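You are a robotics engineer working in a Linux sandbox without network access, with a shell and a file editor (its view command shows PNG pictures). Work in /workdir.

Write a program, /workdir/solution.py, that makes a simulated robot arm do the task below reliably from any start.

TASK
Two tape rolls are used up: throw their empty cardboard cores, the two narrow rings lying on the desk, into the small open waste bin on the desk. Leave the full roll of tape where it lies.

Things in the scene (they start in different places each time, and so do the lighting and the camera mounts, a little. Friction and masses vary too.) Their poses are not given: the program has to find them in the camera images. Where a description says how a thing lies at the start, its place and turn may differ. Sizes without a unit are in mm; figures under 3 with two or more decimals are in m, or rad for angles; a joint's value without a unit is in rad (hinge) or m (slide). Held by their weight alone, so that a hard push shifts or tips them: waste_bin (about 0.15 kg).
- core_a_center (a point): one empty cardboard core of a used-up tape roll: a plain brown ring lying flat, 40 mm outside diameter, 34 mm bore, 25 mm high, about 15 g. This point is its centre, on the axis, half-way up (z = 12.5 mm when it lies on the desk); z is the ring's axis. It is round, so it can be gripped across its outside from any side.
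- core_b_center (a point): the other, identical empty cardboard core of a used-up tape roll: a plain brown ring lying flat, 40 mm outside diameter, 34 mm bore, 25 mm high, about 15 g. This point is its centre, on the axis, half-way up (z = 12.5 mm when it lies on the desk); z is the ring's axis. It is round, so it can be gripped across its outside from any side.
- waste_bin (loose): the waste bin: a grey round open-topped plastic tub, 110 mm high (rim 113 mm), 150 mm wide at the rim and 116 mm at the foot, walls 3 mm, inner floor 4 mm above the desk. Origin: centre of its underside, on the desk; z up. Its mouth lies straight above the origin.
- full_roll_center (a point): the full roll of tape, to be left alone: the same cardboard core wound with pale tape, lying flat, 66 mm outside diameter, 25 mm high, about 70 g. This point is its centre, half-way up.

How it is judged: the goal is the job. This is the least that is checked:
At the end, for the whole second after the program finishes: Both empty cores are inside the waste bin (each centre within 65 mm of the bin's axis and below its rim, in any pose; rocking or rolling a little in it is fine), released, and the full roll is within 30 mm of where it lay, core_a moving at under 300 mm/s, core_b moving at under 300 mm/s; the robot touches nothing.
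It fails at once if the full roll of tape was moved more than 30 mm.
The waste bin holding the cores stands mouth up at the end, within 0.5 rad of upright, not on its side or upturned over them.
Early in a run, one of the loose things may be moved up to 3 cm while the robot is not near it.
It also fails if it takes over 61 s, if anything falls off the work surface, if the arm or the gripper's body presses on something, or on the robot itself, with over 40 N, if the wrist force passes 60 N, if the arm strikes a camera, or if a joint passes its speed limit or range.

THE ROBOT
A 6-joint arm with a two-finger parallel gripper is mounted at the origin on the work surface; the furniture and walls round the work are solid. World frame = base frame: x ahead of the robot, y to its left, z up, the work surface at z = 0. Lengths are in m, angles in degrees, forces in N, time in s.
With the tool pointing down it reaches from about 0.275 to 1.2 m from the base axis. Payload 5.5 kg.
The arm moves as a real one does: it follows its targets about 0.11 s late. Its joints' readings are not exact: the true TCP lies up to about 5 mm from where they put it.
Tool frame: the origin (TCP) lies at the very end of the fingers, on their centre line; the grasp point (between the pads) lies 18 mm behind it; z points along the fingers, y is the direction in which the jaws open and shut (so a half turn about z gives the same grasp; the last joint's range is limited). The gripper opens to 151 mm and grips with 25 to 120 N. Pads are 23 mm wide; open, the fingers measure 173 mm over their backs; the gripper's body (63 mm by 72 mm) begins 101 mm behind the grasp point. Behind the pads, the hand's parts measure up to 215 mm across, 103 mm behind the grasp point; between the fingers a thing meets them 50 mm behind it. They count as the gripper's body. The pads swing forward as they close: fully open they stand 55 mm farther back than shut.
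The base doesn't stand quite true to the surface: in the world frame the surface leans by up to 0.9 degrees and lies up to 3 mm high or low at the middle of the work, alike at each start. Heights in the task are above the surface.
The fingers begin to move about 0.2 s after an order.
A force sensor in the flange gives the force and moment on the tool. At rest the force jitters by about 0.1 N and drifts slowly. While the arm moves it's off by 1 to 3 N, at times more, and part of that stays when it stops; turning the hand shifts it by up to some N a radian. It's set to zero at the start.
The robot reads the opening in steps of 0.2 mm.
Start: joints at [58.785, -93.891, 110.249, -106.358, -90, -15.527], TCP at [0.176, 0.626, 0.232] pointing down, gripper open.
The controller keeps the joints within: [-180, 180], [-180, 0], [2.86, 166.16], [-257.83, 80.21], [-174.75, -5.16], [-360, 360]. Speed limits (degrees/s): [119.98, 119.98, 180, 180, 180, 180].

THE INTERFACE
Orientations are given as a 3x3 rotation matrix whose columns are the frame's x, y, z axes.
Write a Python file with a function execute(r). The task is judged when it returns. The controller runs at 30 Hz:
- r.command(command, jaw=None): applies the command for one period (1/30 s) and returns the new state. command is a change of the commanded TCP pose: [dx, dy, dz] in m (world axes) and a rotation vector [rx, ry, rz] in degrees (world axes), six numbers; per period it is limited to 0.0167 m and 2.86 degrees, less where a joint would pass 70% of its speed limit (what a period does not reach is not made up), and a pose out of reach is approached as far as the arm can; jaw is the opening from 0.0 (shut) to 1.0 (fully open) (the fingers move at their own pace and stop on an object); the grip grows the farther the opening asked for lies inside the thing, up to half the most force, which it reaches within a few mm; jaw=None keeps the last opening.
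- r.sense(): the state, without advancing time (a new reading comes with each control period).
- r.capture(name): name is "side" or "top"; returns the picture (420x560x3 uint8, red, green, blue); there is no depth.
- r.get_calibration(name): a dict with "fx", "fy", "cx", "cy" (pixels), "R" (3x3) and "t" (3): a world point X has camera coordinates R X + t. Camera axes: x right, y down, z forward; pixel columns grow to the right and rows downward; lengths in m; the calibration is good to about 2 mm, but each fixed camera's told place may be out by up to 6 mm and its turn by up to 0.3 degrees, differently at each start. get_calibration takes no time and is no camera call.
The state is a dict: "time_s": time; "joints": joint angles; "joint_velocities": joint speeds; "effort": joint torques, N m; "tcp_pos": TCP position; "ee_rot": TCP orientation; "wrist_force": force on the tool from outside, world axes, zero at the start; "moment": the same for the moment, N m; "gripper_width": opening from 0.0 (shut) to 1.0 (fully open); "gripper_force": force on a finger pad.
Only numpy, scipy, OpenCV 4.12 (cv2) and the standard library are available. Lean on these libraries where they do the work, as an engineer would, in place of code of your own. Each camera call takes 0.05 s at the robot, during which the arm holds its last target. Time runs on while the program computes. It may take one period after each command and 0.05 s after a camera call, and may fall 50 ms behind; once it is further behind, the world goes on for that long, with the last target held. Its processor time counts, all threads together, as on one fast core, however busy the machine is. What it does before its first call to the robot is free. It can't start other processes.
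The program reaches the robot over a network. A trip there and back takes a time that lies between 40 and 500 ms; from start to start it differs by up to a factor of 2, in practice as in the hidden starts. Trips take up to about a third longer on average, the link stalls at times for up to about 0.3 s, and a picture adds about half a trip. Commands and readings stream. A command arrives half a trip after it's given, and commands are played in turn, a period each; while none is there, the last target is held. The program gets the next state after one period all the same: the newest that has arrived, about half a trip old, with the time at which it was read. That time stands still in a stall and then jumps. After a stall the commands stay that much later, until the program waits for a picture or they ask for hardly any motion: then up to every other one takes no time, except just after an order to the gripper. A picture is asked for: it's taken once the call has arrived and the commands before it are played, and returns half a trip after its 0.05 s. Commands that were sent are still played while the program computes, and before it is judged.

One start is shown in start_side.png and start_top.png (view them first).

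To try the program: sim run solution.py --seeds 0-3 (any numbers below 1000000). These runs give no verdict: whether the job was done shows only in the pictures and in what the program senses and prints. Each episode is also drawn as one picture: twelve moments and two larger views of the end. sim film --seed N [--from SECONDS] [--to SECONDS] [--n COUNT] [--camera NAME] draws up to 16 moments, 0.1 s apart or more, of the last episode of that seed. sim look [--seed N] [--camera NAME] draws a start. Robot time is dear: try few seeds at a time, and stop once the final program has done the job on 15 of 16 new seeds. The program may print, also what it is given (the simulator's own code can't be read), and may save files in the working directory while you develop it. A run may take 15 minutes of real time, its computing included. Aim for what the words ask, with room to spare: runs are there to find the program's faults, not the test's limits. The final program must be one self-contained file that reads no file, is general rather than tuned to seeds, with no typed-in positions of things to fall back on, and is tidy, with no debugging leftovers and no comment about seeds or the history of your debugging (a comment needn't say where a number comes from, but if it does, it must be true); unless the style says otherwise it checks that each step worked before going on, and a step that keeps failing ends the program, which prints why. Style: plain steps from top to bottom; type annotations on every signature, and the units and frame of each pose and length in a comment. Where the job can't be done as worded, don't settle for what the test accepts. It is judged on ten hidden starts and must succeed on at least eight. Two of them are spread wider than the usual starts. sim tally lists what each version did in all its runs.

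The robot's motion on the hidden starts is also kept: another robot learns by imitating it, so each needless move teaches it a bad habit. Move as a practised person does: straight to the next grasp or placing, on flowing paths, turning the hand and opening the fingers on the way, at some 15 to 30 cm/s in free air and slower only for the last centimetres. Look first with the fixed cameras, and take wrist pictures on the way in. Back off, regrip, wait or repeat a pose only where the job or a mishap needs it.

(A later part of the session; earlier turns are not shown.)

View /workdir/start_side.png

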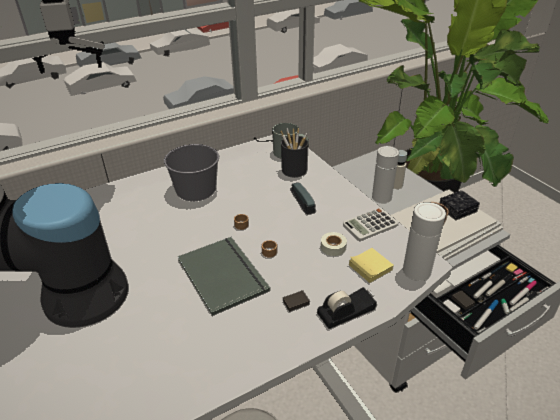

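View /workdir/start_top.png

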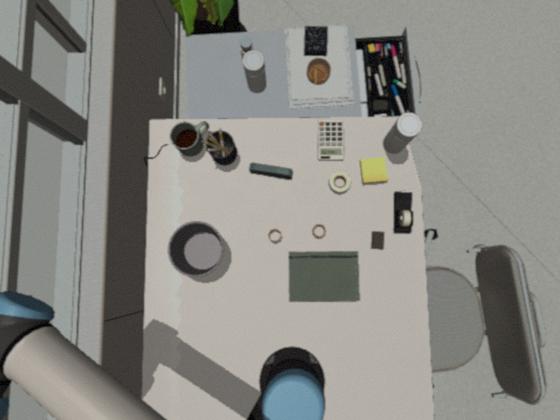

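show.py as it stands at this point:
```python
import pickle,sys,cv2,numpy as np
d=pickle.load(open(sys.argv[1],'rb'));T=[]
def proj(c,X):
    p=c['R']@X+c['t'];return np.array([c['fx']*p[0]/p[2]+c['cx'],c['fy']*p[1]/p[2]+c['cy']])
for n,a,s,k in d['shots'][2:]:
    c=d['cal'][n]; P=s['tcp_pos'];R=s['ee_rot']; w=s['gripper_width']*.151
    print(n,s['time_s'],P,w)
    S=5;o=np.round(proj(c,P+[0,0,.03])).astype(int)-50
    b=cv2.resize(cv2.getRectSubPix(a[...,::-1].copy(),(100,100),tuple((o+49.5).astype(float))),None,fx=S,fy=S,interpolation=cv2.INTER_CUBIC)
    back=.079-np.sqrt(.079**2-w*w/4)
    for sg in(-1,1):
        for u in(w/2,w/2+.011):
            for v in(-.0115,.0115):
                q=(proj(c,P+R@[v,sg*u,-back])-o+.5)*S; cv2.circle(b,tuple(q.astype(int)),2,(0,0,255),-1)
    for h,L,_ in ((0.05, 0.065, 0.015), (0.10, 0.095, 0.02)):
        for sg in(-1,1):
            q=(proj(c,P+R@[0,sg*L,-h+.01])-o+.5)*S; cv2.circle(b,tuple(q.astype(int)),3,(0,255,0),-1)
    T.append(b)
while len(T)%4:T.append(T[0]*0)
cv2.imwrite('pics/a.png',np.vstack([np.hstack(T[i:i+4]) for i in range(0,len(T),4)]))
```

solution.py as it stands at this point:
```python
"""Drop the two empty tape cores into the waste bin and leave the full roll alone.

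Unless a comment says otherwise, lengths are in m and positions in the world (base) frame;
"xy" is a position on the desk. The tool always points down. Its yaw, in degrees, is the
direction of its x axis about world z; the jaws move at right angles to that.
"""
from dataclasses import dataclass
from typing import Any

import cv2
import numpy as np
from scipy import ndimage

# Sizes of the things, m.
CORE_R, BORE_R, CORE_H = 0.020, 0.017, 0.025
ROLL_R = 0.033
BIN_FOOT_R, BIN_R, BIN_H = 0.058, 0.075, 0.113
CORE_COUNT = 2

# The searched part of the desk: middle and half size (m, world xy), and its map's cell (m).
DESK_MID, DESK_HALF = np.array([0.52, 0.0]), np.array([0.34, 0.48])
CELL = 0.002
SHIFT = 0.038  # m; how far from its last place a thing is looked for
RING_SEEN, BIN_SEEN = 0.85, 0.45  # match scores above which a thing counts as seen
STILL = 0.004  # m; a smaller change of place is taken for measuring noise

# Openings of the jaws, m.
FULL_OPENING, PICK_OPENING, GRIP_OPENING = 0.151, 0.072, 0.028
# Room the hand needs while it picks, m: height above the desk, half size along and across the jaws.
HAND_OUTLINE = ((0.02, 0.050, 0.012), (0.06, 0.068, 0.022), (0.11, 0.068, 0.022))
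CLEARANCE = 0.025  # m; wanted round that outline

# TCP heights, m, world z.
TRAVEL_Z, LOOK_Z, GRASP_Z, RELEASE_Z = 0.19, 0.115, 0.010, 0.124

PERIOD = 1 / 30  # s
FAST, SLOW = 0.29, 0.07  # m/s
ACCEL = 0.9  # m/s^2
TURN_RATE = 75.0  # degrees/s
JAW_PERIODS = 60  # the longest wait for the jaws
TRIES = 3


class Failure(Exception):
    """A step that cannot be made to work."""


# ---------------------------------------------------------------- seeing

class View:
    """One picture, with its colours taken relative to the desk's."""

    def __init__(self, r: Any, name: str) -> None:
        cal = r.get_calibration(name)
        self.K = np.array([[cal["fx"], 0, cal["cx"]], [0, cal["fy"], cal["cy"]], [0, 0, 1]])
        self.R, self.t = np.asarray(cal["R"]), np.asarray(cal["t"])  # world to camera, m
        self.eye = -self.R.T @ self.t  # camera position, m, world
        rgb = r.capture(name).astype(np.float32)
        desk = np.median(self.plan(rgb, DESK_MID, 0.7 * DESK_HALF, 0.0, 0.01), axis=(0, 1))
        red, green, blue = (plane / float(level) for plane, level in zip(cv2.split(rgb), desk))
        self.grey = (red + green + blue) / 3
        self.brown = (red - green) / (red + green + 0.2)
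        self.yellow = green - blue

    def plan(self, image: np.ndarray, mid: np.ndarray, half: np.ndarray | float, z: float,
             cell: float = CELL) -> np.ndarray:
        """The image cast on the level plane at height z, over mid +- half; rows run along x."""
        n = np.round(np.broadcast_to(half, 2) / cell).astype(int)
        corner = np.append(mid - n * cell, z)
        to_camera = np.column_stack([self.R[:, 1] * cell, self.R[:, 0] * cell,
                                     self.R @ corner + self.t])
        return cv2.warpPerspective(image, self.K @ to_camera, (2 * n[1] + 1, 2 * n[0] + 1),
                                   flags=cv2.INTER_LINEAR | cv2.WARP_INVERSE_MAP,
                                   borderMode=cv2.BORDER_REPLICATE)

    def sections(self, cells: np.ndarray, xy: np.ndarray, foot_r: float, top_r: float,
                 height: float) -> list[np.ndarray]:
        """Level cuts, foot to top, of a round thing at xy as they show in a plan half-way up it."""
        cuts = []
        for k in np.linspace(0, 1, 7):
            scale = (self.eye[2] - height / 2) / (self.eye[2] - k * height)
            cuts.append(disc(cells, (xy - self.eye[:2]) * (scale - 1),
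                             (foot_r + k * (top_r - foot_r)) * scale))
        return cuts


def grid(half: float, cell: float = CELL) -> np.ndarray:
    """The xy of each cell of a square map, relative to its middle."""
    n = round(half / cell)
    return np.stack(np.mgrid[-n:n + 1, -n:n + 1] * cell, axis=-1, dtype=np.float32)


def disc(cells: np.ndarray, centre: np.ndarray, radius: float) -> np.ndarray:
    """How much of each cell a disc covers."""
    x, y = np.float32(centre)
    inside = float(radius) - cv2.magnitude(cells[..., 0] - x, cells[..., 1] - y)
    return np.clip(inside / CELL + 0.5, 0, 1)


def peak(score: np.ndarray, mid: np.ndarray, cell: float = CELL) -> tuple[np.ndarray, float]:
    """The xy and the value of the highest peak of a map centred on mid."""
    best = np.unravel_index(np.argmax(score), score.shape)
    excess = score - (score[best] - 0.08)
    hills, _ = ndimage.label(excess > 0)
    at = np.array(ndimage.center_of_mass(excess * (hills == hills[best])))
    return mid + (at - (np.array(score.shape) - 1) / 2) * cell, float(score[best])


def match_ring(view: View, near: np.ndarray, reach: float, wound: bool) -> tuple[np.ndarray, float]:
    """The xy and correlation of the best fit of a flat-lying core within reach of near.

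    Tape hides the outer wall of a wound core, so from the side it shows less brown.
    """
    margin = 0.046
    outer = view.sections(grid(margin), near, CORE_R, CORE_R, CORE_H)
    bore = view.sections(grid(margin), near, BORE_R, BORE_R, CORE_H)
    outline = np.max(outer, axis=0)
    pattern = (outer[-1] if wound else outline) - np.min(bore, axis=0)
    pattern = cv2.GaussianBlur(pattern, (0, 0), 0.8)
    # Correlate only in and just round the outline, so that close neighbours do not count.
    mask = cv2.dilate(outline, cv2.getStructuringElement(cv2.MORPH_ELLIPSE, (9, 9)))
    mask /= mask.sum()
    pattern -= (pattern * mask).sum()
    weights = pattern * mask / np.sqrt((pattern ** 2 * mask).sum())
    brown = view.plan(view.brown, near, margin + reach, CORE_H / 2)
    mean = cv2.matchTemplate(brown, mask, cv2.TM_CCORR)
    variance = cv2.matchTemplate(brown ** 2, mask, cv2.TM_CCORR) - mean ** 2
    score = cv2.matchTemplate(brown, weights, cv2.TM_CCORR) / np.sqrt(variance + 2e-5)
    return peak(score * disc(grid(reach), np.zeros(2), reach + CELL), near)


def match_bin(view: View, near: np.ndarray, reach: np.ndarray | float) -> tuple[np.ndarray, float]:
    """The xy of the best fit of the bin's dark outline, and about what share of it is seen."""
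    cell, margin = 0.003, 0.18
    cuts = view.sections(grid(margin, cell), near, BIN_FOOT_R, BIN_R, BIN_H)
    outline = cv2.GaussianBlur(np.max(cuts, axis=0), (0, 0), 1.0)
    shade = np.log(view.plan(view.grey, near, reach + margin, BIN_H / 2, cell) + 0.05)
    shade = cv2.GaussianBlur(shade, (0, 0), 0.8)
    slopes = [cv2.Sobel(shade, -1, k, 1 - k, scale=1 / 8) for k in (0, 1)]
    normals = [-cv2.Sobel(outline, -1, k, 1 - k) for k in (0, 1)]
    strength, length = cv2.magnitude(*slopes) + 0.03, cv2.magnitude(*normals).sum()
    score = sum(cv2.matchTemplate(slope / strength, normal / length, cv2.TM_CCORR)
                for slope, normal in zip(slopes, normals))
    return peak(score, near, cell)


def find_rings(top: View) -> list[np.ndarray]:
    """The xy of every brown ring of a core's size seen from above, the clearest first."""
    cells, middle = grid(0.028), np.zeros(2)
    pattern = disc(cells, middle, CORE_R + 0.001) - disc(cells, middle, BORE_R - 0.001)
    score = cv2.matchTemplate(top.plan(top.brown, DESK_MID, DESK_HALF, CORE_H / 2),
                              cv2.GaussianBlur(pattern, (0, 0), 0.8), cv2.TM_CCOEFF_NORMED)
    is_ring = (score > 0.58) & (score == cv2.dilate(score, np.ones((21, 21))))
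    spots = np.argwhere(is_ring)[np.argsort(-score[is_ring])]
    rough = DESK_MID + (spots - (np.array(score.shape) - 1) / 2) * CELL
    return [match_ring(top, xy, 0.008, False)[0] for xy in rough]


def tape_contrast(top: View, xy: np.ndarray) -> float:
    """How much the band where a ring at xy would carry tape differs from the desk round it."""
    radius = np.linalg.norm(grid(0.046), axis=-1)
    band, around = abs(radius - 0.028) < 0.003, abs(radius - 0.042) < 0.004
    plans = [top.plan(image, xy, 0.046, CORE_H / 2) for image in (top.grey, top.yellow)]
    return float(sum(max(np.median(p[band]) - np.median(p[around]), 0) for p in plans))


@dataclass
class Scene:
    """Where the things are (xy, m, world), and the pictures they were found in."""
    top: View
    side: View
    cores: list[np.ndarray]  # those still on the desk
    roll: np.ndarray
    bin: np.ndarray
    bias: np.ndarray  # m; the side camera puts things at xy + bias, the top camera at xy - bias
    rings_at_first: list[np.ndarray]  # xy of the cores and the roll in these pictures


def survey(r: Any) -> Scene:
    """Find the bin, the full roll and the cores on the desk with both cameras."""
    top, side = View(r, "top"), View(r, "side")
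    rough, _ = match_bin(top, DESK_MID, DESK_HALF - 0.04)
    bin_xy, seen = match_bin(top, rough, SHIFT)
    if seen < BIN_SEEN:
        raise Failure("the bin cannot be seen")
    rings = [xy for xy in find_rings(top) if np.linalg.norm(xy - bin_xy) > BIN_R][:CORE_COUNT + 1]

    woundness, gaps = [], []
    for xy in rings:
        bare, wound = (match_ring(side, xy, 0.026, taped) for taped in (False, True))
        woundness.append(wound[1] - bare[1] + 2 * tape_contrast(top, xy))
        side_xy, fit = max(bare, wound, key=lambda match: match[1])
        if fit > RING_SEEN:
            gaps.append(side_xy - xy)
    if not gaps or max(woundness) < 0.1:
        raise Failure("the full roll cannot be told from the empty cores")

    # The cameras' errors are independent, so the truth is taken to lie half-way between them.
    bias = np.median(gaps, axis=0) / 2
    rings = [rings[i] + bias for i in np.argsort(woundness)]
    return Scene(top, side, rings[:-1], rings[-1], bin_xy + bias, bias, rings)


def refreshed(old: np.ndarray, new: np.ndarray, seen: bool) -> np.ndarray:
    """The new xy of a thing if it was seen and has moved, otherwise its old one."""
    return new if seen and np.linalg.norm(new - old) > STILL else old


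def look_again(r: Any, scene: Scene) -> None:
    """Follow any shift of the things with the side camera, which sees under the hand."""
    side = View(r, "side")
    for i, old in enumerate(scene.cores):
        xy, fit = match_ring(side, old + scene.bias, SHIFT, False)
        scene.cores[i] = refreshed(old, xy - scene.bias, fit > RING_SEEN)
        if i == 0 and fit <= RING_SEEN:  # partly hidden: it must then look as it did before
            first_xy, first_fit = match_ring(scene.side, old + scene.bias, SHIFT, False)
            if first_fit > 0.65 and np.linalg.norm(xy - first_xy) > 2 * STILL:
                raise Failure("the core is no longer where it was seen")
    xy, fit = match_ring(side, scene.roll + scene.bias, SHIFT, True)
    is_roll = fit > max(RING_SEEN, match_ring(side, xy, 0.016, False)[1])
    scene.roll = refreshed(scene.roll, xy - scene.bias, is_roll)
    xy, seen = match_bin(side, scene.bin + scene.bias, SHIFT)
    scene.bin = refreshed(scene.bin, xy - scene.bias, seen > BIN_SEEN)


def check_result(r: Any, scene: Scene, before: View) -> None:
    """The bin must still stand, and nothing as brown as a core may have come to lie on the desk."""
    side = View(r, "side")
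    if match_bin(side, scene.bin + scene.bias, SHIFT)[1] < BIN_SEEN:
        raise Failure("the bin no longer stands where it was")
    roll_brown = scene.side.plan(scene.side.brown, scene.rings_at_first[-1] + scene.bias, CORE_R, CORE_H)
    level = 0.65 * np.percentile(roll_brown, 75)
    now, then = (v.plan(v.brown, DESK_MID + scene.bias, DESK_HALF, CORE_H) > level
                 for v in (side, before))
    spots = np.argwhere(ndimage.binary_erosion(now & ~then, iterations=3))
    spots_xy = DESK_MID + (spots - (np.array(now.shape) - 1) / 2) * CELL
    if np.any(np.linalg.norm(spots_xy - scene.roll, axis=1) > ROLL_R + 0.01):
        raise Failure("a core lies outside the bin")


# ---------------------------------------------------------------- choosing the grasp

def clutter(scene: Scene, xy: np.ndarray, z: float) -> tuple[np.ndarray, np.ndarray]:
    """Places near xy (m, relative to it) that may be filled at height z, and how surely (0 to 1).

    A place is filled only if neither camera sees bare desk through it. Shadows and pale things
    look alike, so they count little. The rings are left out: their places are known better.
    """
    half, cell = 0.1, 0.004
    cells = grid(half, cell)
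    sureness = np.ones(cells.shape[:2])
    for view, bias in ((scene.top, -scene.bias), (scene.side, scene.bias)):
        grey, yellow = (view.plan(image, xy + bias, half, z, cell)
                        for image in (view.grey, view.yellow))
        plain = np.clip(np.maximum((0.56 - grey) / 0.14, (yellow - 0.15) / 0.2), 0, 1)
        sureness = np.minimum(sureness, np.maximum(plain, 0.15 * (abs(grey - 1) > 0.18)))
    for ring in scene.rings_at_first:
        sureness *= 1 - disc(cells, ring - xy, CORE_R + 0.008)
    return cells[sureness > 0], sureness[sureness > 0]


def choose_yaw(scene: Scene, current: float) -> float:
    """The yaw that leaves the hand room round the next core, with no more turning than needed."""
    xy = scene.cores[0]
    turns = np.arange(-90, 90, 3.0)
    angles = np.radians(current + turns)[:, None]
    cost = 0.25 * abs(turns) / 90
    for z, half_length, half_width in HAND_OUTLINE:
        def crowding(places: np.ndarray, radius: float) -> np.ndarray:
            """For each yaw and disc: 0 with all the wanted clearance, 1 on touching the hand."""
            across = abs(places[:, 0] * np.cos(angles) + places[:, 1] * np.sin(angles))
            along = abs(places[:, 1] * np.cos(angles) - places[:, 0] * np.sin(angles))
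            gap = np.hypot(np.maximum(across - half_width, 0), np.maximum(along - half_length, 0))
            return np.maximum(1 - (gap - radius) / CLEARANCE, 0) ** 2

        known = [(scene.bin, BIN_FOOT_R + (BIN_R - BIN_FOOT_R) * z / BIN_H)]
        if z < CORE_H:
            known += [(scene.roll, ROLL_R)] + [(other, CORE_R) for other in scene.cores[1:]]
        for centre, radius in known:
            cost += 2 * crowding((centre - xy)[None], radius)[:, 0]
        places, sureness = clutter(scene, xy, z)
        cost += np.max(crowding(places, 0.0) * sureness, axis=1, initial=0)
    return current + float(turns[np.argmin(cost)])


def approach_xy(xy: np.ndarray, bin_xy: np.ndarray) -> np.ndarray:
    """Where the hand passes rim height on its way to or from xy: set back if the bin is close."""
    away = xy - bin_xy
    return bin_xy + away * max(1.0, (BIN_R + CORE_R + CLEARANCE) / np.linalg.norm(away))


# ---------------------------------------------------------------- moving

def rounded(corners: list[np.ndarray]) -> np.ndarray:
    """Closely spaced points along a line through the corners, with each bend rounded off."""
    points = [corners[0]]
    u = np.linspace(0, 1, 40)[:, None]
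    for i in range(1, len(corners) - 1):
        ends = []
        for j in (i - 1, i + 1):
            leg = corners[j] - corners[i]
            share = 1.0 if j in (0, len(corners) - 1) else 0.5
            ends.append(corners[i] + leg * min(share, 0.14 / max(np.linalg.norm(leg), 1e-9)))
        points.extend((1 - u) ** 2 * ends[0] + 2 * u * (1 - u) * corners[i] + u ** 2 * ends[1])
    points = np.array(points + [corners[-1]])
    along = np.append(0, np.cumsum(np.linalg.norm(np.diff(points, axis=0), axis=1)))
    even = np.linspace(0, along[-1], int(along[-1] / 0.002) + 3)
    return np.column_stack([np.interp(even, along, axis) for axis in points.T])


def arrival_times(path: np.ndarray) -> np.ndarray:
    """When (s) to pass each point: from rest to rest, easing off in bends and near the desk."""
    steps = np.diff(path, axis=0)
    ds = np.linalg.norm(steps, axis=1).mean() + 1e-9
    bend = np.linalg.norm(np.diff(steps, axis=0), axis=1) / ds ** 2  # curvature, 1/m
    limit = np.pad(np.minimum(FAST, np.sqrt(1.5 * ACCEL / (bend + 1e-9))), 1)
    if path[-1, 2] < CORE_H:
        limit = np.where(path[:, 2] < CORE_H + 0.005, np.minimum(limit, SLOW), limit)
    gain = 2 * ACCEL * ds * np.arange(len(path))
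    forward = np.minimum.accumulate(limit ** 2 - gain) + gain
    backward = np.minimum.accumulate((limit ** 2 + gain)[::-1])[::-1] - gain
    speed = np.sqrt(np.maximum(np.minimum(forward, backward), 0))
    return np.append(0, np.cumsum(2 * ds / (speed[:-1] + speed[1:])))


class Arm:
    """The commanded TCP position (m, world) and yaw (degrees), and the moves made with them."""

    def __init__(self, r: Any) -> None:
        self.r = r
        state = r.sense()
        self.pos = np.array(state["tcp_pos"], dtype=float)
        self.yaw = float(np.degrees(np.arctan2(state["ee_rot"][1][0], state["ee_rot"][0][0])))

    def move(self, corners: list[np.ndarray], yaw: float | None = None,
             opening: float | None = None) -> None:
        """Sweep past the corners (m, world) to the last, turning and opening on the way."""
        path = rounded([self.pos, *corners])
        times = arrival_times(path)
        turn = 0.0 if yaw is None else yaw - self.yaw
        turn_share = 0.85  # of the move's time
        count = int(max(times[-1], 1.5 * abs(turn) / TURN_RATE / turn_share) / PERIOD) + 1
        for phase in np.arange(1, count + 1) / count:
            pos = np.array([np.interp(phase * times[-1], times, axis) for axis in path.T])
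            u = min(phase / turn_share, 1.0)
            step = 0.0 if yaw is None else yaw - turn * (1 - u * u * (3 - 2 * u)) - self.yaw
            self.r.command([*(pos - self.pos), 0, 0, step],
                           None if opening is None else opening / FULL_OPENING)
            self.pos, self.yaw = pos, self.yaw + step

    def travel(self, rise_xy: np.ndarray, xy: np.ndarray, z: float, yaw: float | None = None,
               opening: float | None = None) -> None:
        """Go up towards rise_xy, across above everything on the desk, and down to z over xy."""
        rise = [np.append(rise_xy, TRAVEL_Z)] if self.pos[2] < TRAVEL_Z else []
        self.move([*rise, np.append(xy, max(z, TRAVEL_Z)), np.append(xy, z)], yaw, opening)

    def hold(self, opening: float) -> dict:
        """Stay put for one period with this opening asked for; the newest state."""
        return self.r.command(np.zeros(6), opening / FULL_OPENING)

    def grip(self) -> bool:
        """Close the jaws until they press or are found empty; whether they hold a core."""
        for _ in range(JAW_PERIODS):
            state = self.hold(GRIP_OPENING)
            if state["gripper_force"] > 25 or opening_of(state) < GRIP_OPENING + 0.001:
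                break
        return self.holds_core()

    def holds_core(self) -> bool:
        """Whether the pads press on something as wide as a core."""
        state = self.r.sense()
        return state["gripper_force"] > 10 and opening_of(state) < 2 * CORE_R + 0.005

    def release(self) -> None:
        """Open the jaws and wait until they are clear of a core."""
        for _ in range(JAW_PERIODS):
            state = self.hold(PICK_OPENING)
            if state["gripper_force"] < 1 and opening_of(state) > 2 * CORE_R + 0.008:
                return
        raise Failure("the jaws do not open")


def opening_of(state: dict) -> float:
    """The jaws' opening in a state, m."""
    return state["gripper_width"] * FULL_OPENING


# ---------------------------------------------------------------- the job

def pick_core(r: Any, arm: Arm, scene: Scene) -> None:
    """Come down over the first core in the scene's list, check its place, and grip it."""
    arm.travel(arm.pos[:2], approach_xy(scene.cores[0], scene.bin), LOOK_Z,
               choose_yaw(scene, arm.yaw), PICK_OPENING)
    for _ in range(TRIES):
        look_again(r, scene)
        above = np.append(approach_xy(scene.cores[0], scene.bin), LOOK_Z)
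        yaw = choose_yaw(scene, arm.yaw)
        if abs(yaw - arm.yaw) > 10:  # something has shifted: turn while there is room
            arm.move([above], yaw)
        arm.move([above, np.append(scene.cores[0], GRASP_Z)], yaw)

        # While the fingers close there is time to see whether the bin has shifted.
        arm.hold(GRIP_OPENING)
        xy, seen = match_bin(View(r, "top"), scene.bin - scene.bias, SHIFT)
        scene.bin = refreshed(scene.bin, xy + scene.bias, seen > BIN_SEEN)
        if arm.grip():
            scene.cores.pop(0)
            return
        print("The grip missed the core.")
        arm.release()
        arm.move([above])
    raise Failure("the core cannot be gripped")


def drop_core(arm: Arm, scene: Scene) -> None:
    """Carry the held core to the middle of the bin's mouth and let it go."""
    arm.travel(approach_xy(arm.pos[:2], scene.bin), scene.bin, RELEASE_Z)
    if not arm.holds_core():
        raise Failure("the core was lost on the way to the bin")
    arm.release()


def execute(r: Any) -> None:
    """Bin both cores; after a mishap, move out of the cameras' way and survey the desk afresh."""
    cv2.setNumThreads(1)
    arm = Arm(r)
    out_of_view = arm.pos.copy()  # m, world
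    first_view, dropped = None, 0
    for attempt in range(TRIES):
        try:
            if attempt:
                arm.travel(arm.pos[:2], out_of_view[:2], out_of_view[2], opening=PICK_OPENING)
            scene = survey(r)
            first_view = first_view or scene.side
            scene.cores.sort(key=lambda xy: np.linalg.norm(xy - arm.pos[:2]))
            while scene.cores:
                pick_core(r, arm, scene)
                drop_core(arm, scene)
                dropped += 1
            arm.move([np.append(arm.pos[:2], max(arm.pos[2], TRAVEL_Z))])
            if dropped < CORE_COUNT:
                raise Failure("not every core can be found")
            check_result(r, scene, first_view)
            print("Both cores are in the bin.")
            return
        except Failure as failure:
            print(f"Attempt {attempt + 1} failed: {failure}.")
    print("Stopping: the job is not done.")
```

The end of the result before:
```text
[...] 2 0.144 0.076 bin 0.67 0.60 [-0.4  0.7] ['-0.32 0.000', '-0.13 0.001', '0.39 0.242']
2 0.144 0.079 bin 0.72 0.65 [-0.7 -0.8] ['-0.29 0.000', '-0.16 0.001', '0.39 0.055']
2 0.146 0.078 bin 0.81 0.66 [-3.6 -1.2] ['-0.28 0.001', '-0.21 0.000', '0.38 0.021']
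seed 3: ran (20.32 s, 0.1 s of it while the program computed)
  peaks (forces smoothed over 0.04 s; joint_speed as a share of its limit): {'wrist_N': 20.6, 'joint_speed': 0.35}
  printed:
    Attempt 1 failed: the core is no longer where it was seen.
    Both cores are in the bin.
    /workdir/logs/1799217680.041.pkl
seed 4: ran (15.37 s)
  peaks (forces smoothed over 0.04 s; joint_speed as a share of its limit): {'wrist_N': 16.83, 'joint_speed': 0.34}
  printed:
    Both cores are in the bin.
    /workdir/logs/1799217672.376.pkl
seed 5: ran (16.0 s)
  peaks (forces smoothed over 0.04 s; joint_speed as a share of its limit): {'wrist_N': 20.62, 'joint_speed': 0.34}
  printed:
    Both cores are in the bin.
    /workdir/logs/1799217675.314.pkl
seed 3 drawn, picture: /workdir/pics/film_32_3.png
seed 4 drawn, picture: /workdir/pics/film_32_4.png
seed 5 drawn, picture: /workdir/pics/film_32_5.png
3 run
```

```bash
cd /workdir; python3 show.py logs/1799217680.041.pkl
```

View /workdir/pics/a.png

View /workdir/pics/film_32_3.png

```text
side 2.8417 [0.43415408 0.12972455 0.11656901] 0.07192025862068967
top 3.9167 [0.44786566 0.12856348 0.01055823] 0.07192025862068967
side 7.7417 [ 0.49865895 -0.06913236  0.11635546] 0.07192025862068967
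top 11.0083 [0.17656749 0.62408669 0.23189648] 0.07192025862068967
side 11.1917 [0.17574721 0.62579027 0.23197296] 0.07192025862068967
side 14.5167 [ 0.478862   -0.06787762  0.11606284] 0.07192025862068967
top 15.7917 [ 0.47906352 -0.06801386  0.01053177] 0.07192025862068967
side 18.9917 [0.54963638 0.16724677 0.18862418] 0.07192025862068967
```

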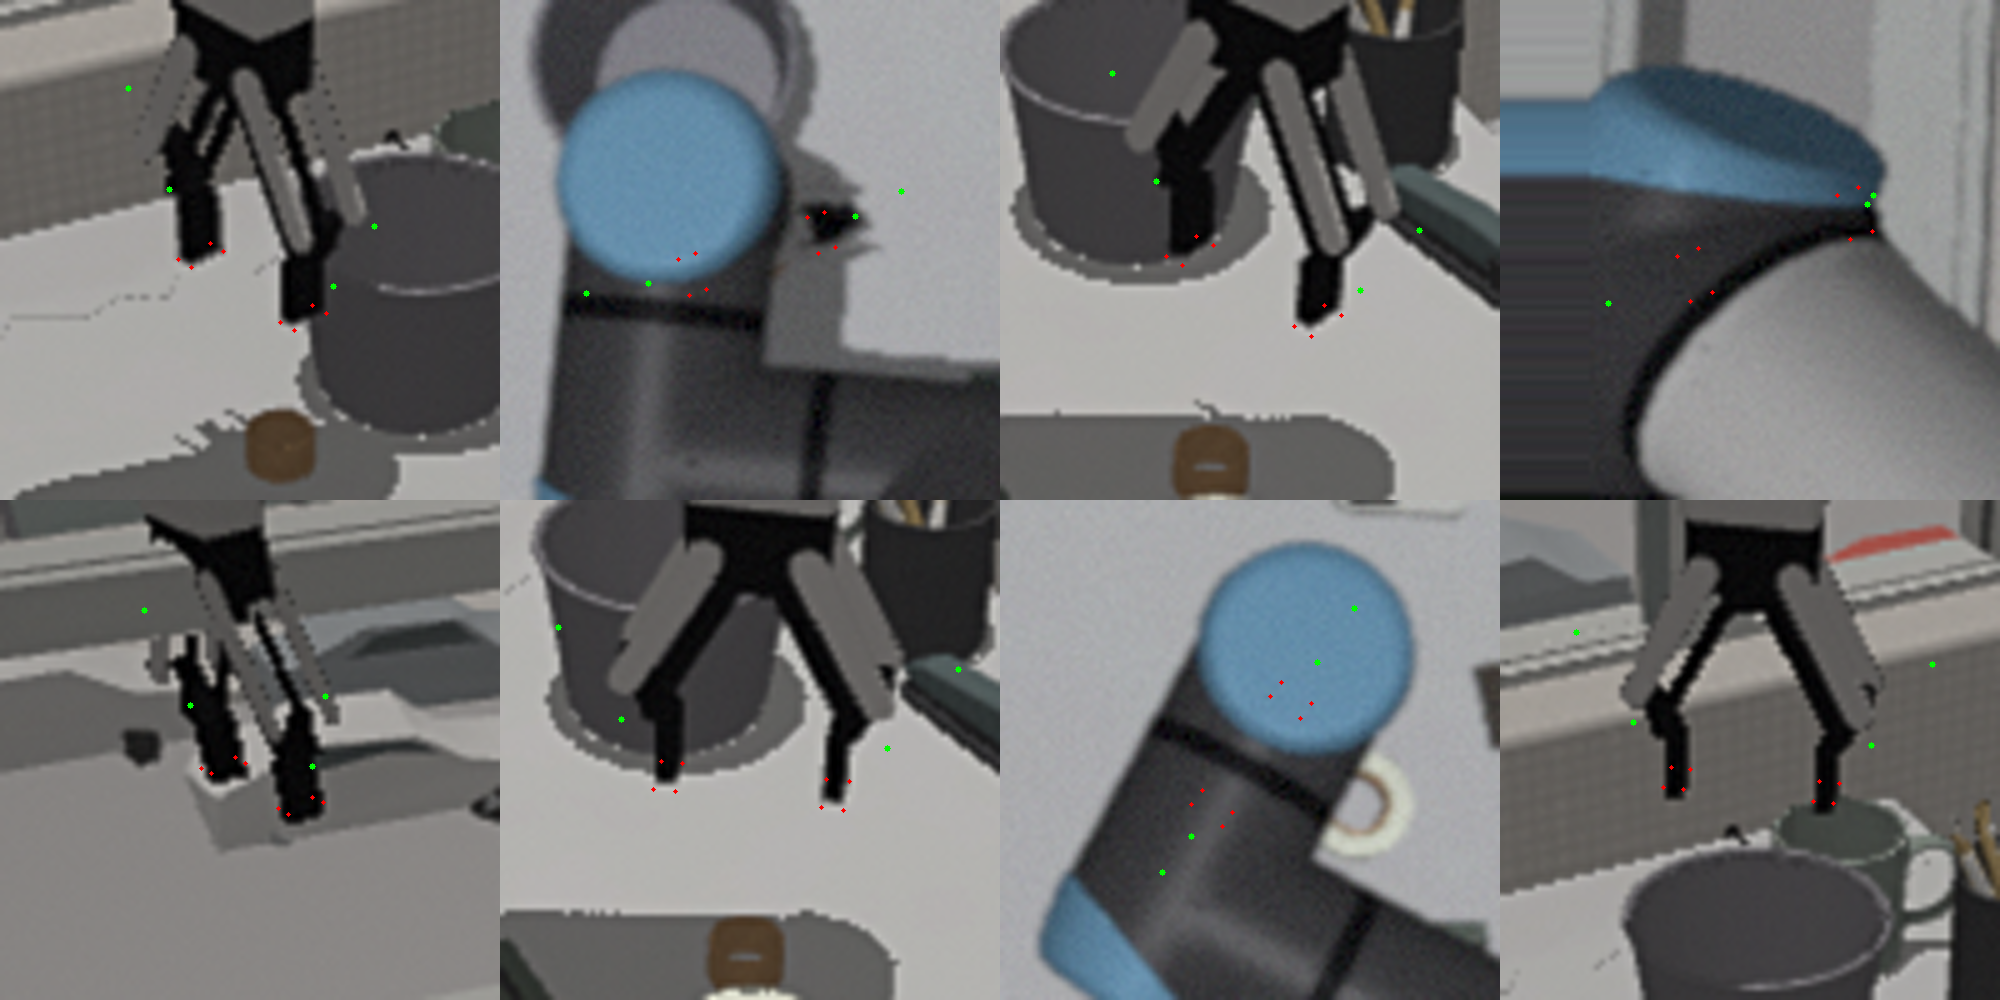

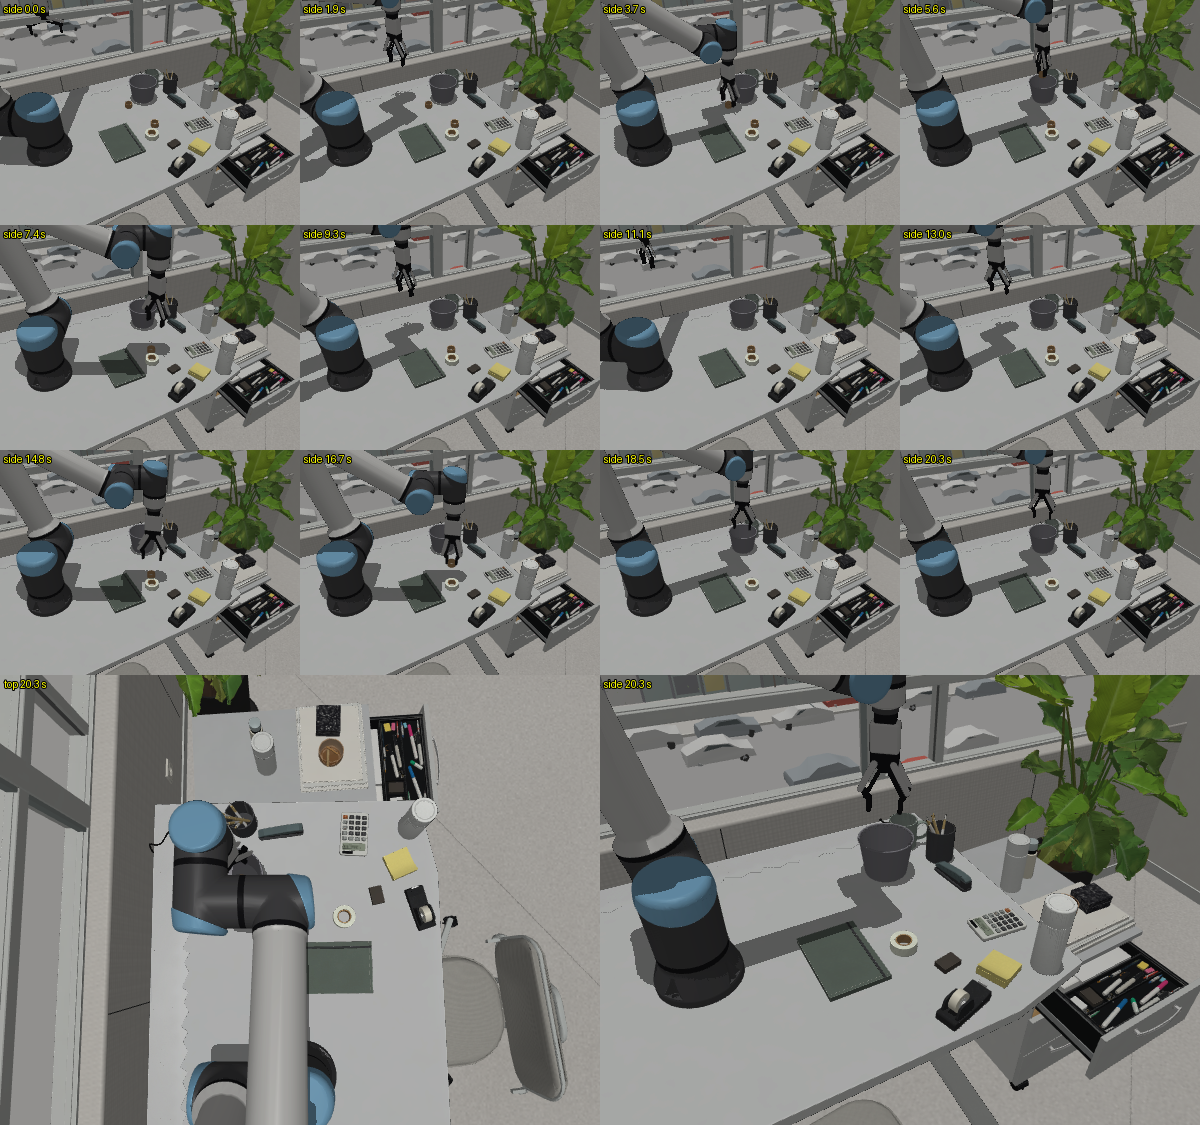

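```bash
cd /workdir; cat > rep.py <<'E'
import pickle,sys,glob
import solution
from solution import *
np.set_printoptions(precision=1,suppress=True,linewidth=200)
class R:
    def __init__(s,d,i=0): s.d=d; s.i=i
    def capture(s,n):
        a=s.d['shots'][s.i]; assert a[0]==n; s.i+=1; return a[1]
    def get_calibration(s,n): return s.d['cal'][n]
if __name__=='__main__':
  for f in sys.argv[1:]:
    d=pickle.load(open(f,'rb')); s=survey(R(d)); print(f,'bias',s.bias*1e3,[c*1e3 for c in s.cores],s.roll*1e3,s.bin*1e3)
    for i,(n,a,st,k) in enumerate(d['shots']):
        if i<2: continue
        v=View(R(d,i),n); b=s.bias*(1 if n=='side' else -1); o=[]
        for c,w in [(c,False) for c in s.cores]+[(s.roll,True)]:
            xy,fit=match_ring(v,c+b,SHIFT,w); o.append(f'{(xy-b-c)*1e3} {fit:.2f}' if fit>.4 else '-')
        xy,fit=match_bin(v,s.bin+b,SHIFT)
        print(f" {n} {st['time_s']:.1f}",o,'bin',(xy-b-s.bin)*1e3,f'{fit:.2f}')
E
python3 rep.py logs/*; python3 - <<'E'
import cProfile,pstats,pickle,glob,sys
sys.path.insert(0,'/workdir')
from rep import *
cv2.setNumThreads(1)
d=pickle.load(open(sorted(glob.glob('/workdir/logs/*'))[0],'rb')); s=survey(R(d))
cProfile.run('for _ in range(10): look_again(R(d,2),s); choose_yaw(s,0)','/tmp/p'); pstats.Stats('/tmp/p').sort_stats('tottime').print_stats(8)
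E
```

```text
logs/1799217672.376.pkl bias [ 1.6 -1.2] [array([ 598.6, -176.3]), array([493.6, -40.3])] [574.5 -82.2] [471.1 194.1]
 side 3.4 ['[1.  0.8] 0.95', '[-0.2 -0.8] 0.97', '[-1.1 -0.3] 0.96'] bin [-3.6  0.1] 0.65
 top 4.7 ['[-8.6 15.8] 0.92', '-', '-'] bin [-0.2  0.5] 0.81
 side 9.2 ['[-7.9 16.4] 0.97', '-', '[-0.8 -1.1] 0.95'] bin [-3.3 -1.5] 0.67
 top 10.3 ['-', '-', '-'] bin [-0.2  0.5] 0.82
 side 14.1 ['-', '-', '[-1.1 -0.7] 0.95'] bin [-3.4 -1.8] 0.71
logs/1799217675.314.pkl bias [0.7 3. ] [array([ 463. , -205.5]), array([ 529.8, -123.9])] [428.7  41. ] [555.1 189.5]
 side 4.0 ['[0.5 0.2] 0.97', '[0.1 1. ] 0.96', '[-2.1 -1.7] 0.95'] bin [ 16.3 -14.1] 0.50
 top 5.0 ['-', '-', '[ 0.5 -1. ] 0.73'] bin [ 16.5 -12.9] 0.79
 side 9.9 ['[0.6 0.4] 0.97', '-', '[-2.5 -1.7] 0.93'] bin [ 14.6 -13.2] 0.50
 top 11.0 ['-', '-', '[-0.4 -0.3] 0.88'] bin [ 16.6 -12.9] 0.79
 side 14.7 ['-', '-', '[-2.2 -1.3] 0.96'] bin [ 17.5 -13.5] 0.73
logs/1799217680.041.pkl bias [0.6 1.2] [array([499. , -69.4]), array([448.6, 134. ])] [ 448.6 -132. ] [549.  165.8]
 side 2.8 ['[0.1 0. ] 0.96', '[-0.4 -5.4] 0.95', '[-0.   0.9] 0.97'] bin [-2.6 -3.6] 0.46
 top 3.9 ['[-20.    0.5] 0.92', '-', '[-0.4  0.5] 0.88'] bin [4.3 4.7] 0.45
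 side 7.7 ['[-18.6   2.8] 0.83', '-', '[-0.   0.9] 0.97'] bin [ 3.1 -1.6] 0.63
 top 11.0 ['[-20.    0.5] 0.92', '-', '[-0.3  0.6] 0.88'] bin [-0.1  0.2] 0.67
 side 11.2 ['[-18.5   2.9] 0.84', '-', '[-0.   0.9] 0.97'] bin [-0.  -6.6] 0.61
 side 14.5 ['[-18.6   2.7] 0.84', '-', '[-0.   0.9] 0.97'] bin [ 1.7 -4.6] 0.55
 top 15.8 ['-', '-', '[0.  0.8] 0.61'] bin [-0.   0.2] 0.67
 side 19.0 ['-', '-', '[-0.   0.9] 0.97'] bin [ 1.4 -4.7] 0.61
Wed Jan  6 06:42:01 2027    /tmp/p

         27543 function calls in 0.802 seconds

   Ordered by: internal time
   List reduced from 148 to 8 due to restriction <8>

   ncalls  tottime  percall  cumtime  percall filename:lineno(function)
      140    0.566    0.004    0.566    0.004 {matchTemplate}
      760    0.027    0.000    0.055    0.000 /workdir/solution.py:93(disc)
      180    0.021    0.000    0.021    0.000 {warpPerspective}
      780    0.017    0.000    0.017    0.000 {magnitude}
       80    0.016    0.000    0.017    0.000 /workdir/solution.py:269(crowding)
       10    0.013    0.001    0.013    0.001 {split}
       10    0.012    0.001    0.038    0.004 /workdir/solution.py:53(__init__)
```

```bash
cd /workdir; cat > edit3.py <<'E'
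s=open('solution.py').read()
def rep(a,b):
    global s
    assert s.count(a)==1,a
    s=s.replace(a,b)
def between(a,b,new):
    global s
    i=s.index(a); j=s.index(b,i) if b else len(s); s=s[:i]+new+s[j:]
between('RING_SEEN, BIN_SEEN =','# Openings','''RING_NOISE, BIN_NOISE = 0.003, 0.008  # m; a smaller change of place is not taken for a shift

# Match scores above which a thing counts as seen, and a ring as seen whole.
RING_SEEN, RING_WHOLE, BIN_SEEN = 0.7, 0.88, 0.45

''')
rep('''        cal = r.get_calibration(name)
''','''        self.name = name
        cal = r.get_calibration(name)
''')
between('@dataclass\nclass Scene','    spots = np.argwhere(ndimage','''@dataclass
class Thing:
    """A thing on the desk, and where each camera, with its own error, puts it."""
    xy: np.ndarray  # m, world
    offsets: dict[str, np.ndarray]  # m, by camera name: where it appears, less xy
    hidden: bool = False  # from the side camera

    def appears_at(self, view: View) -> np.ndarray:
        """Its xy according to this view's camera."""
        return self.xy + self.offsets[view.name]

    def follow(self, view: View, seen_xy: np.ndarray, noise: float) -> None:
        """Take over a shift seen in this view, if it is larger than noise (m)."""
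        shift = seen_xy - self.appears_at(view)
        if np.linalg.norm(shift) > noise:
            self.xy = self.xy + shift


@dataclass
class Scene:
    """The things, and the pictures they were found in."""
    top: View
    side: View
    cores: list[Thing]  # those still on the desk, the next to be picked first
    roll: Thing
    bin: Thing
    surveyed_rings: list[np.ndarray]  # xy of the cores and, last, the roll in these pictures


def survey(r: Any) -> Scene:
    """Find the bin, the full roll and the cores on the desk with both cameras."""
    top, side = View(r, "top"), View(r, "side")
    rough, _ = match_bin(top, DESK_MID, DESK_HALF - 0.04)
    bin_xy, seen = match_bin(top, rough, SHIFT)
    if seen < BIN_SEEN:
        raise Failure("the bin cannot be seen")
    top_xys = [xy for xy in find_rings(top) if np.linalg.norm(xy - bin_xy) > BIN_R][:CORE_COUNT + 1]

    # The full roll is the ring that looks most wound, judged from the side and from above.
    woundness, sightings = [], []
    for xy in top_xys:
        bare, wound = (match_ring(side, xy, 0.026, taped) for taped in (False, True))
        woundness.append(wound[1] - bare[1] + 2 * tape_contrast(top, xy))
        sightings.append((xy, *max(bare, wound, key=lambda match: match[1])))
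    gaps = [side_xy - top_xy for top_xy, side_xy, fit in sightings if fit > RING_WHOLE]
    if not gaps or max(woundness) < 0.1:
        raise Failure("the full roll cannot be told from the empty cores")

    # The cameras' errors are independent, so a thing is taken to lie half-way between its sightings.
    usual = np.median(gaps, axis=0) / 2
    rings = []
    for top_xy, side_xy, fit in (sightings[i] for i in np.argsort(woundness)):
        xy = (top_xy + side_xy) / 2 if fit > RING_WHOLE else top_xy + usual
        offsets = {"top": top_xy - xy, "side": side_xy - xy if fit > RING_SEEN else usual}
        rings.append(Thing(xy, offsets, hidden=fit < RING_WHOLE))
    waste_bin = Thing(bin_xy + usual, {"top": -usual, "side": usual})
    return Scene(top, side, rings[:-1], rings[-1], waste_bin, [ring.xy for ring in rings])


def follow_ring(view: View, ring: Thing, wound: bool) -> bool:
    """Look for a ring near its last place and follow any shift; whether it was seen."""
    xy, fit = match_ring(view, ring.appears_at(view), SHIFT, wound)
    if fit > RING_SEEN:
        ring.follow(view, xy, RING_NOISE)
    return fit > RING_SEEN


def follow_bin(view: View, waste_bin: Thing) -> bool:
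    """Look for the upright bin near its last place and follow any shift; whether it was seen."""
    xy, seen = match_bin(view, waste_bin.appears_at(view), SHIFT)
    if seen > BIN_SEEN:
        waste_bin.follow(view, xy, BIN_NOISE)
    return seen > BIN_SEEN


def follow_others(view: View, scene: Scene) -> None:
    """Follow any shift of the things other than the core being picked."""
    for core in scene.cores[1:]:
        follow_ring(view, core, False)
    follow_ring(view, scene.roll, True)
    follow_bin(view, scene.bin)


def check_result(side: View, scene: Scene, before: View) -> None:
    """The bin must still stand, and nothing as brown as a core may have come to lie on the desk."""
    if not follow_bin(side, scene.bin):
        raise Failure("the bin no longer stands where it was")
    cardboard = scene.side.plan(scene.side.brown, scene.surveyed_rings[-1], CORE_R, CORE_H)
    level = 0.65 * np.percentile(cardboard, 85)
    now, then = (v.plan(v.brown, DESK_MID, DESK_HALF, CORE_H) > level for v in (side, before))
''')
rep('spots_xy - scene.roll, axis','spots_xy - scene.roll.xy, axis')
rep('''    for view, bias in ((scene.top, -scene.bias), (scene.side, scene.bias)):
        grey, yellow = (view.plan(image, xy + bias, half, z, cell)
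                        for image in (view.grey, view.yellow))''','''    for view in (scene.top, scene.side):
        grey, yellow = (view.plan(image, core.appears_at(view), half, z, cell)
                        for image in (view.grey, view.yellow))''')
rep('def clutter(scene: Scene, xy: np.ndarray,','def clutter(scene: Scene, core: Thing,')
rep('Places near xy (m, relative to it) that may be filled at height z, and how surely (0 to 1).','Places (m, relative to the core) that may be filled at height z, and how surely (0 to 1).')
rep('scene.rings_at_first:\n        sureness *= 1 - disc(cells, ring - xy,','scene.surveyed_rings:\n        sureness *= 1 - disc(cells, ring - core.xy,')
between('def choose_yaw','def approach_xy','''def crowding(places: np.ndarray, radius: float, yaws: np.ndarray, half_length: float,
             half_width: float) -> np.ndarray:
    """For each yaw and each disc (m, relative to the TCP): 0 if well clear, 1 if the hand touches."""
    cos, sin = np.cos(np.radians(yaws))[:, None], np.sin(np.radians(yaws))[:, None]
    across = abs(places[:, 0] * cos + places[:, 1] * sin)
    along = abs(places[:, 1] * cos - places[:, 0] * sin)
    gap = np.hypot(np.maximum(across - half_width, 0), np.maximum(along - half_length, 0))
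    return np.maximum(1 - (gap - radius) / CLEARANCE, 0) ** 2


def choose_yaw(scene: Scene, current: float) -> float:
    """The yaw that leaves the hand room round the next core, with no more turning than needed."""
    core = scene.cores[0]
    yaws = current + np.arange(-90, 90, 3.0)
    cost = 0.25 * abs(yaws - current) / 90
    for z, *size in HAND_OUTLINE:
        known = [(scene.bin, BIN_FOOT_R + (BIN_R - BIN_FOOT_R) * z / BIN_H)]
        if z < CORE_H:
            known += [(scene.roll, ROLL_R)] + [(other, CORE_R) for other in scene.cores[1:]]
        for thing, radius in known:
            cost += 2 * crowding((thing.xy - core.xy)[None], radius, yaws, *size)[:, 0]
        places, sureness = clutter(scene, core, z)
        cost += np.max(crowding(places, 0.0, yaws, *size) * sureness, axis=1, initial=0)
    return float(yaws[np.argmin(cost)])


''')
between('def pick_core','def execute','''def pick_core(r: Any, arm: Arm, scene: Scene) -> None:
    """Come down over the next core, check its place, and grip it."""
    core = scene.cores[0]
    arm.travel(arm.pos[:2], approach_xy(core.xy, scene.bin.xy), LOOK_Z,
               choose_yaw(scene, arm.yaw), PICK_OPENING)
    for _ in range(TRIES):
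        # Things may have shifted meanwhile; the side camera sees under the hand.
        side = View(r, "side")
        if not follow_ring(side, core, False) and not core.hidden:
            raise Failure("the core is no longer where it was seen")
        follow_others(side, scene)

        above = np.append(approach_xy(core.xy, scene.bin.xy), LOOK_Z)  # m, world
        yaw = choose_yaw(scene, arm.yaw)
        if abs(yaw - arm.yaw) > 15:  # too much to turn on the way down
            arm.move([above], yaw)
        arm.move([above, np.append(core.xy, GRASP_Z)], yaw)

        # While the fingers close there is time for a look from above.
        arm.hold(GRIP_OPENING)
        follow_others(View(r, "top"), scene)
        if arm.grip():
            scene.cores.pop(0)
            return
        print("The grip missed the core.")
        arm.release()
        arm.move([above])
    raise Failure("the core cannot be gripped")


def drop_core(arm: Arm, scene: Scene) -> None:
    """Carry the held core to the middle of the bin's mouth and let it go."""
    arm.travel(approach_xy(arm.pos[:2], scene.bin.xy), scene.bin.xy, RELEASE_Z)
    if not arm.holds_core():
        raise Failure("the core was lost on the way to the bin")
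    arm.release()


''')
rep('key=lambda xy: np.linalg.norm(xy - arm.pos[:2])','key=lambda core: np.linalg.norm(core.xy - arm.pos[:2])')
rep('check_result(r, scene, first_view)','check_result(View(r, "side"), scene, first_view)')
open('solution.py','w').write(s)
E
python3 edit3.py; sed -i '/^if __name__/,$d' rep.py; cat >> rep.py <<'E'
if __name__=='__main__':
  for f in sys.argv[1:]:
    d=pickle.load(open(f,'rb')); s=survey(R(d)); print(f,'bias',s.bin.offsets['side']*1e3,[c.xy*1e3 for c in s.cores],s.roll.xy*1e3,s.bin.xy*1e3)
    for i,(n,a,st,k) in enumerate(d['shots']):
        if i<2: continue
        v=View(R(d,i),n); o=[]
        for c,w in [(c,False) for c in s.cores]+[(s.roll,True)]:
            xy,fit=match_ring(v,c.appears_at(v),SHIFT,w); o.append(f'{(xy-c.appears_at(v))*1e3} {fit:.2f}' if fit>.5 else '-')
        xy,fit=match_bin(v,s.bin.appears_at(v),SHIFT)
        print(f" {n} {st['time_s']:.1f}",o,'bin',(xy-s.bin.appears_at(v))*1e3,f'{fit:.2f}')
    F=np.array([x['wrist_force'] for x in d['states']]); g=[x for x in d['states'] if x['gripper_force']>50]
    print('  Fz max',F[:,2].max().round(1),'width',np.percentile([x['gripper_width']*151 for x in g],[10,90]))
E
mkdir old; mv logs/* old; cat solution.py wrap.py > dev.py; sim run dev.py --seeds 3; sim run dev.py --seeds 6-9; python3 rep.py logs/*
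```

```text
seed 3: ran (13.49 s, 0.07 s of it while the program computed)
  peaks (forces smoothed over 0.04 s; joint_speed as a share of its limit): {'wrist_N': 20.6, 'joint_speed': 0.42}
  printed:
    Both cores are in the bin.
    /workdir/logs/1799217845.221.pkl
seed 3 drawn, picture: /workdir/pics/film_33_3.png
1 run
seed 6: ran (17.46 s, 0.07 s of it while the program computed)
  peaks (forces smoothed over 0.04 s; joint_speed as a share of its limit): {'wrist_N': 21.95, 'joint_speed': 0.39}
  printed:
    Both cores are in the bin.
    /workdir/logs/1799217896.217.pkl
seed 7: ran (15.37 s, 0.09 s of it while the program computed)
  peaks (forces smoothed over 0.04 s; joint_speed as a share of its limit): {'wrist_N': 22.03, 'joint_speed': 0.35}
  printed:
    Both cores are in the bin.
    /workdir/logs/1799217895.907.pkl
seed 8: ran (15.62 s, 0.07 s of it while the program computed)
  peaks (forces smoothed over 0.04 s; joint_speed as a share of its limit): {'wrist_N': 18.46, 'joint_speed': 0.34}
  printed:
    Both cores are in the bin.
    /workdir/logs/1799217902.161.pkl
seed 9: ran (16.65 s, 0.05 s of it while the program computed)
  peaks (forces smoothed over 0.04 s; joint_speed as a share of its limit): {'wrist_N': 25.03, 'joint_speed': 0.4}
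  printed:
    Both cores are in the bin.
    /workdir/logs/1799217904.686.pkl
seed 6 drawn, picture: /workdir/pics/film_37_6.png
seed 7 drawn, picture: /workdir/pics/film_37_7.png
seed 8 drawn, picture: /workdir/pics/film_37_8.png
seed 9 drawn, picture: /workdir/pics/film_37_9.png
4 run
logs/1799217845.221.pkl bias [0.6 1.2] [array([499. , -69.4]), array([448.6, 131.8])] [ 448.6 -131.5] [549.  165.8]
 side 2.9 ['[-0.1  0. ] 0.96', '[-0.4 -1. ] 0.96', '[-0.  -0.1] 0.98'] bin [-2.3 -3.8] 0.48
 top 4.0 ['[-20.    0.5] 0.92', '-', '[-0.2  0.6] 0.88'] bin [4.1 4.7] 0.44
 side 7.8 ['[-18.8   2.6] 0.84', '-', '[-0.  -0.1] 0.98'] bin [ 1.8 -4.5] 0.55
 top 8.9 ['-', '-', '[-0.3  0.5] 0.60'] bin [-0.1  0.3] 0.67
 side 12.2 ['-', '-', '[-0.  -0.1] 0.98'] bin [ 1.5 -4.7] 0.61
  Fz max 33.2 width [34.5 34.5]
logs/1799217895.907.pkl bias [-2.7  2.9] [array([ 549.4, -163.4]), array([412.1,  88.7])] [ 479.3 -114.4] [577.8 260. ]
 side 3.1 ['[23.1  7.9] 0.94', '[-0.  -0.5] 0.96', '[ 0.2 -0.2] 0.94'] bin [-0.3 -7.5] 0.55
 top 4.2 ['[23.2  8.2] 0.91', '-', '[-0.1  0.5] 0.89'] bin [0.2 0.1] 0.75
 side 8.8 ['[22.8  7.6] 0.95', '-', '[-0.1 -0. ] 0.96'] bin [ 0.5 -7.7] 0.60
 top 9.8 ['-', '-', '-'] bin [0.  0.2] 0.75
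 side 14.1 ['-', '-', '[ 0.2 -0.2] 0.94'] bin [ 2. -3.] 0.62
  Fz max 23.5 width [34.3 34.5]
logs/1799217896.217.pkl bias [2.5 5.4] [array([ 553.1, -357.7]), array([ 490.7, -153.9])] [584.3 -82.4] [583.1 152.7]
 side 4.1 ['[-17.5  -9.3] 0.97', '[-0.1 -0.1] 0.97', '[ 0.  -0.1] 0.98'] bin [-24.3  27.7] 0.35
 top 5.1 ['[-17.8  -9.4] 0.93', '-', '[-0.8  0.4] 0.86'] bin [0.2 0. ] 0.75
 side 10.4 ['[-17.6  -9.3] 0.97', '-', '[ 0.  -0.1] 0.98'] bin [  3.  -10.6] 0.39
 top 11.6 ['-', '-', '[-0.7  0.3] 0.87'] bin [ 0.1 -0. ] 0.75
 side 16.1 ['-', '-', '[ 0.  -0.1] 0.98'] bin [ 2.6 -9.8] 0.52
  Fz max 33.6 width [34.7 35. ]
logs/1799217902.161.pkl bias [ 0.4 -2.7] [array([ 561.2, -146.7]), array([455.9,   5.6])] [482.5 -87.1] [530.5 229.5]
 side 3.5 ['[16.6  4.5] 0.96', '[-0.1 -0.1] 0.97', '[0.  0.1] 0.98'] bin [ 0.2 -6. ] 0.43
 top 4.6 ['[17.1  4.9] 0.92', '-', '[-1.2  0.3] 0.73'] bin [-0.2  0.1] 0.73
 side 9.2 ['[16.4  4.4] 0.97', '-', '[-0.  0.] 0.98'] bin [-1.2 -9.5] 0.55
 top 10.3 ['-', '-', '-'] bin [-0.1  0.1] 0.73
 side 14.3 ['-', '-', '[0.1 0.1] 0.97'] bin [ 0.4 -6.4] 0.58
  Fz max 21.6 width [34.3 34.5]
logs/1799217904.686.pkl bias [-6.2  1.8] [array([ 504.2, -185.7]), array([445. , -74.2])] [559.  -99.9] [584.1 205.7]
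 side 3.6 ['[-0.1 -0. ] 0.97', '[-13.3  19.6] 0.96', '[ 0.2 -0. ] 0.96'] bin [-4.2 -5.4] 0.34
 top 5.4 ['[ 0.  -0.3] 0.93', '-', '-'] bin [-0.2  0.3] 0.71
 side 10.2 ['[-0.2 -0.1] 0.97', '-', '[ 0.1 -0.1] 0.96'] bin [-4.6 -8.3] 0.60
 top 11.3 ['-', '-', '[-0.8  0.4] 0.92'] bin [-0.2  0.2] 0.71
 side 15.3 ['-', '-', '[0.2 0. ] 0.96'] bin [-4.4 -7.4] 0.60
  Fz max 25.9 width [34.5 34.7]
```

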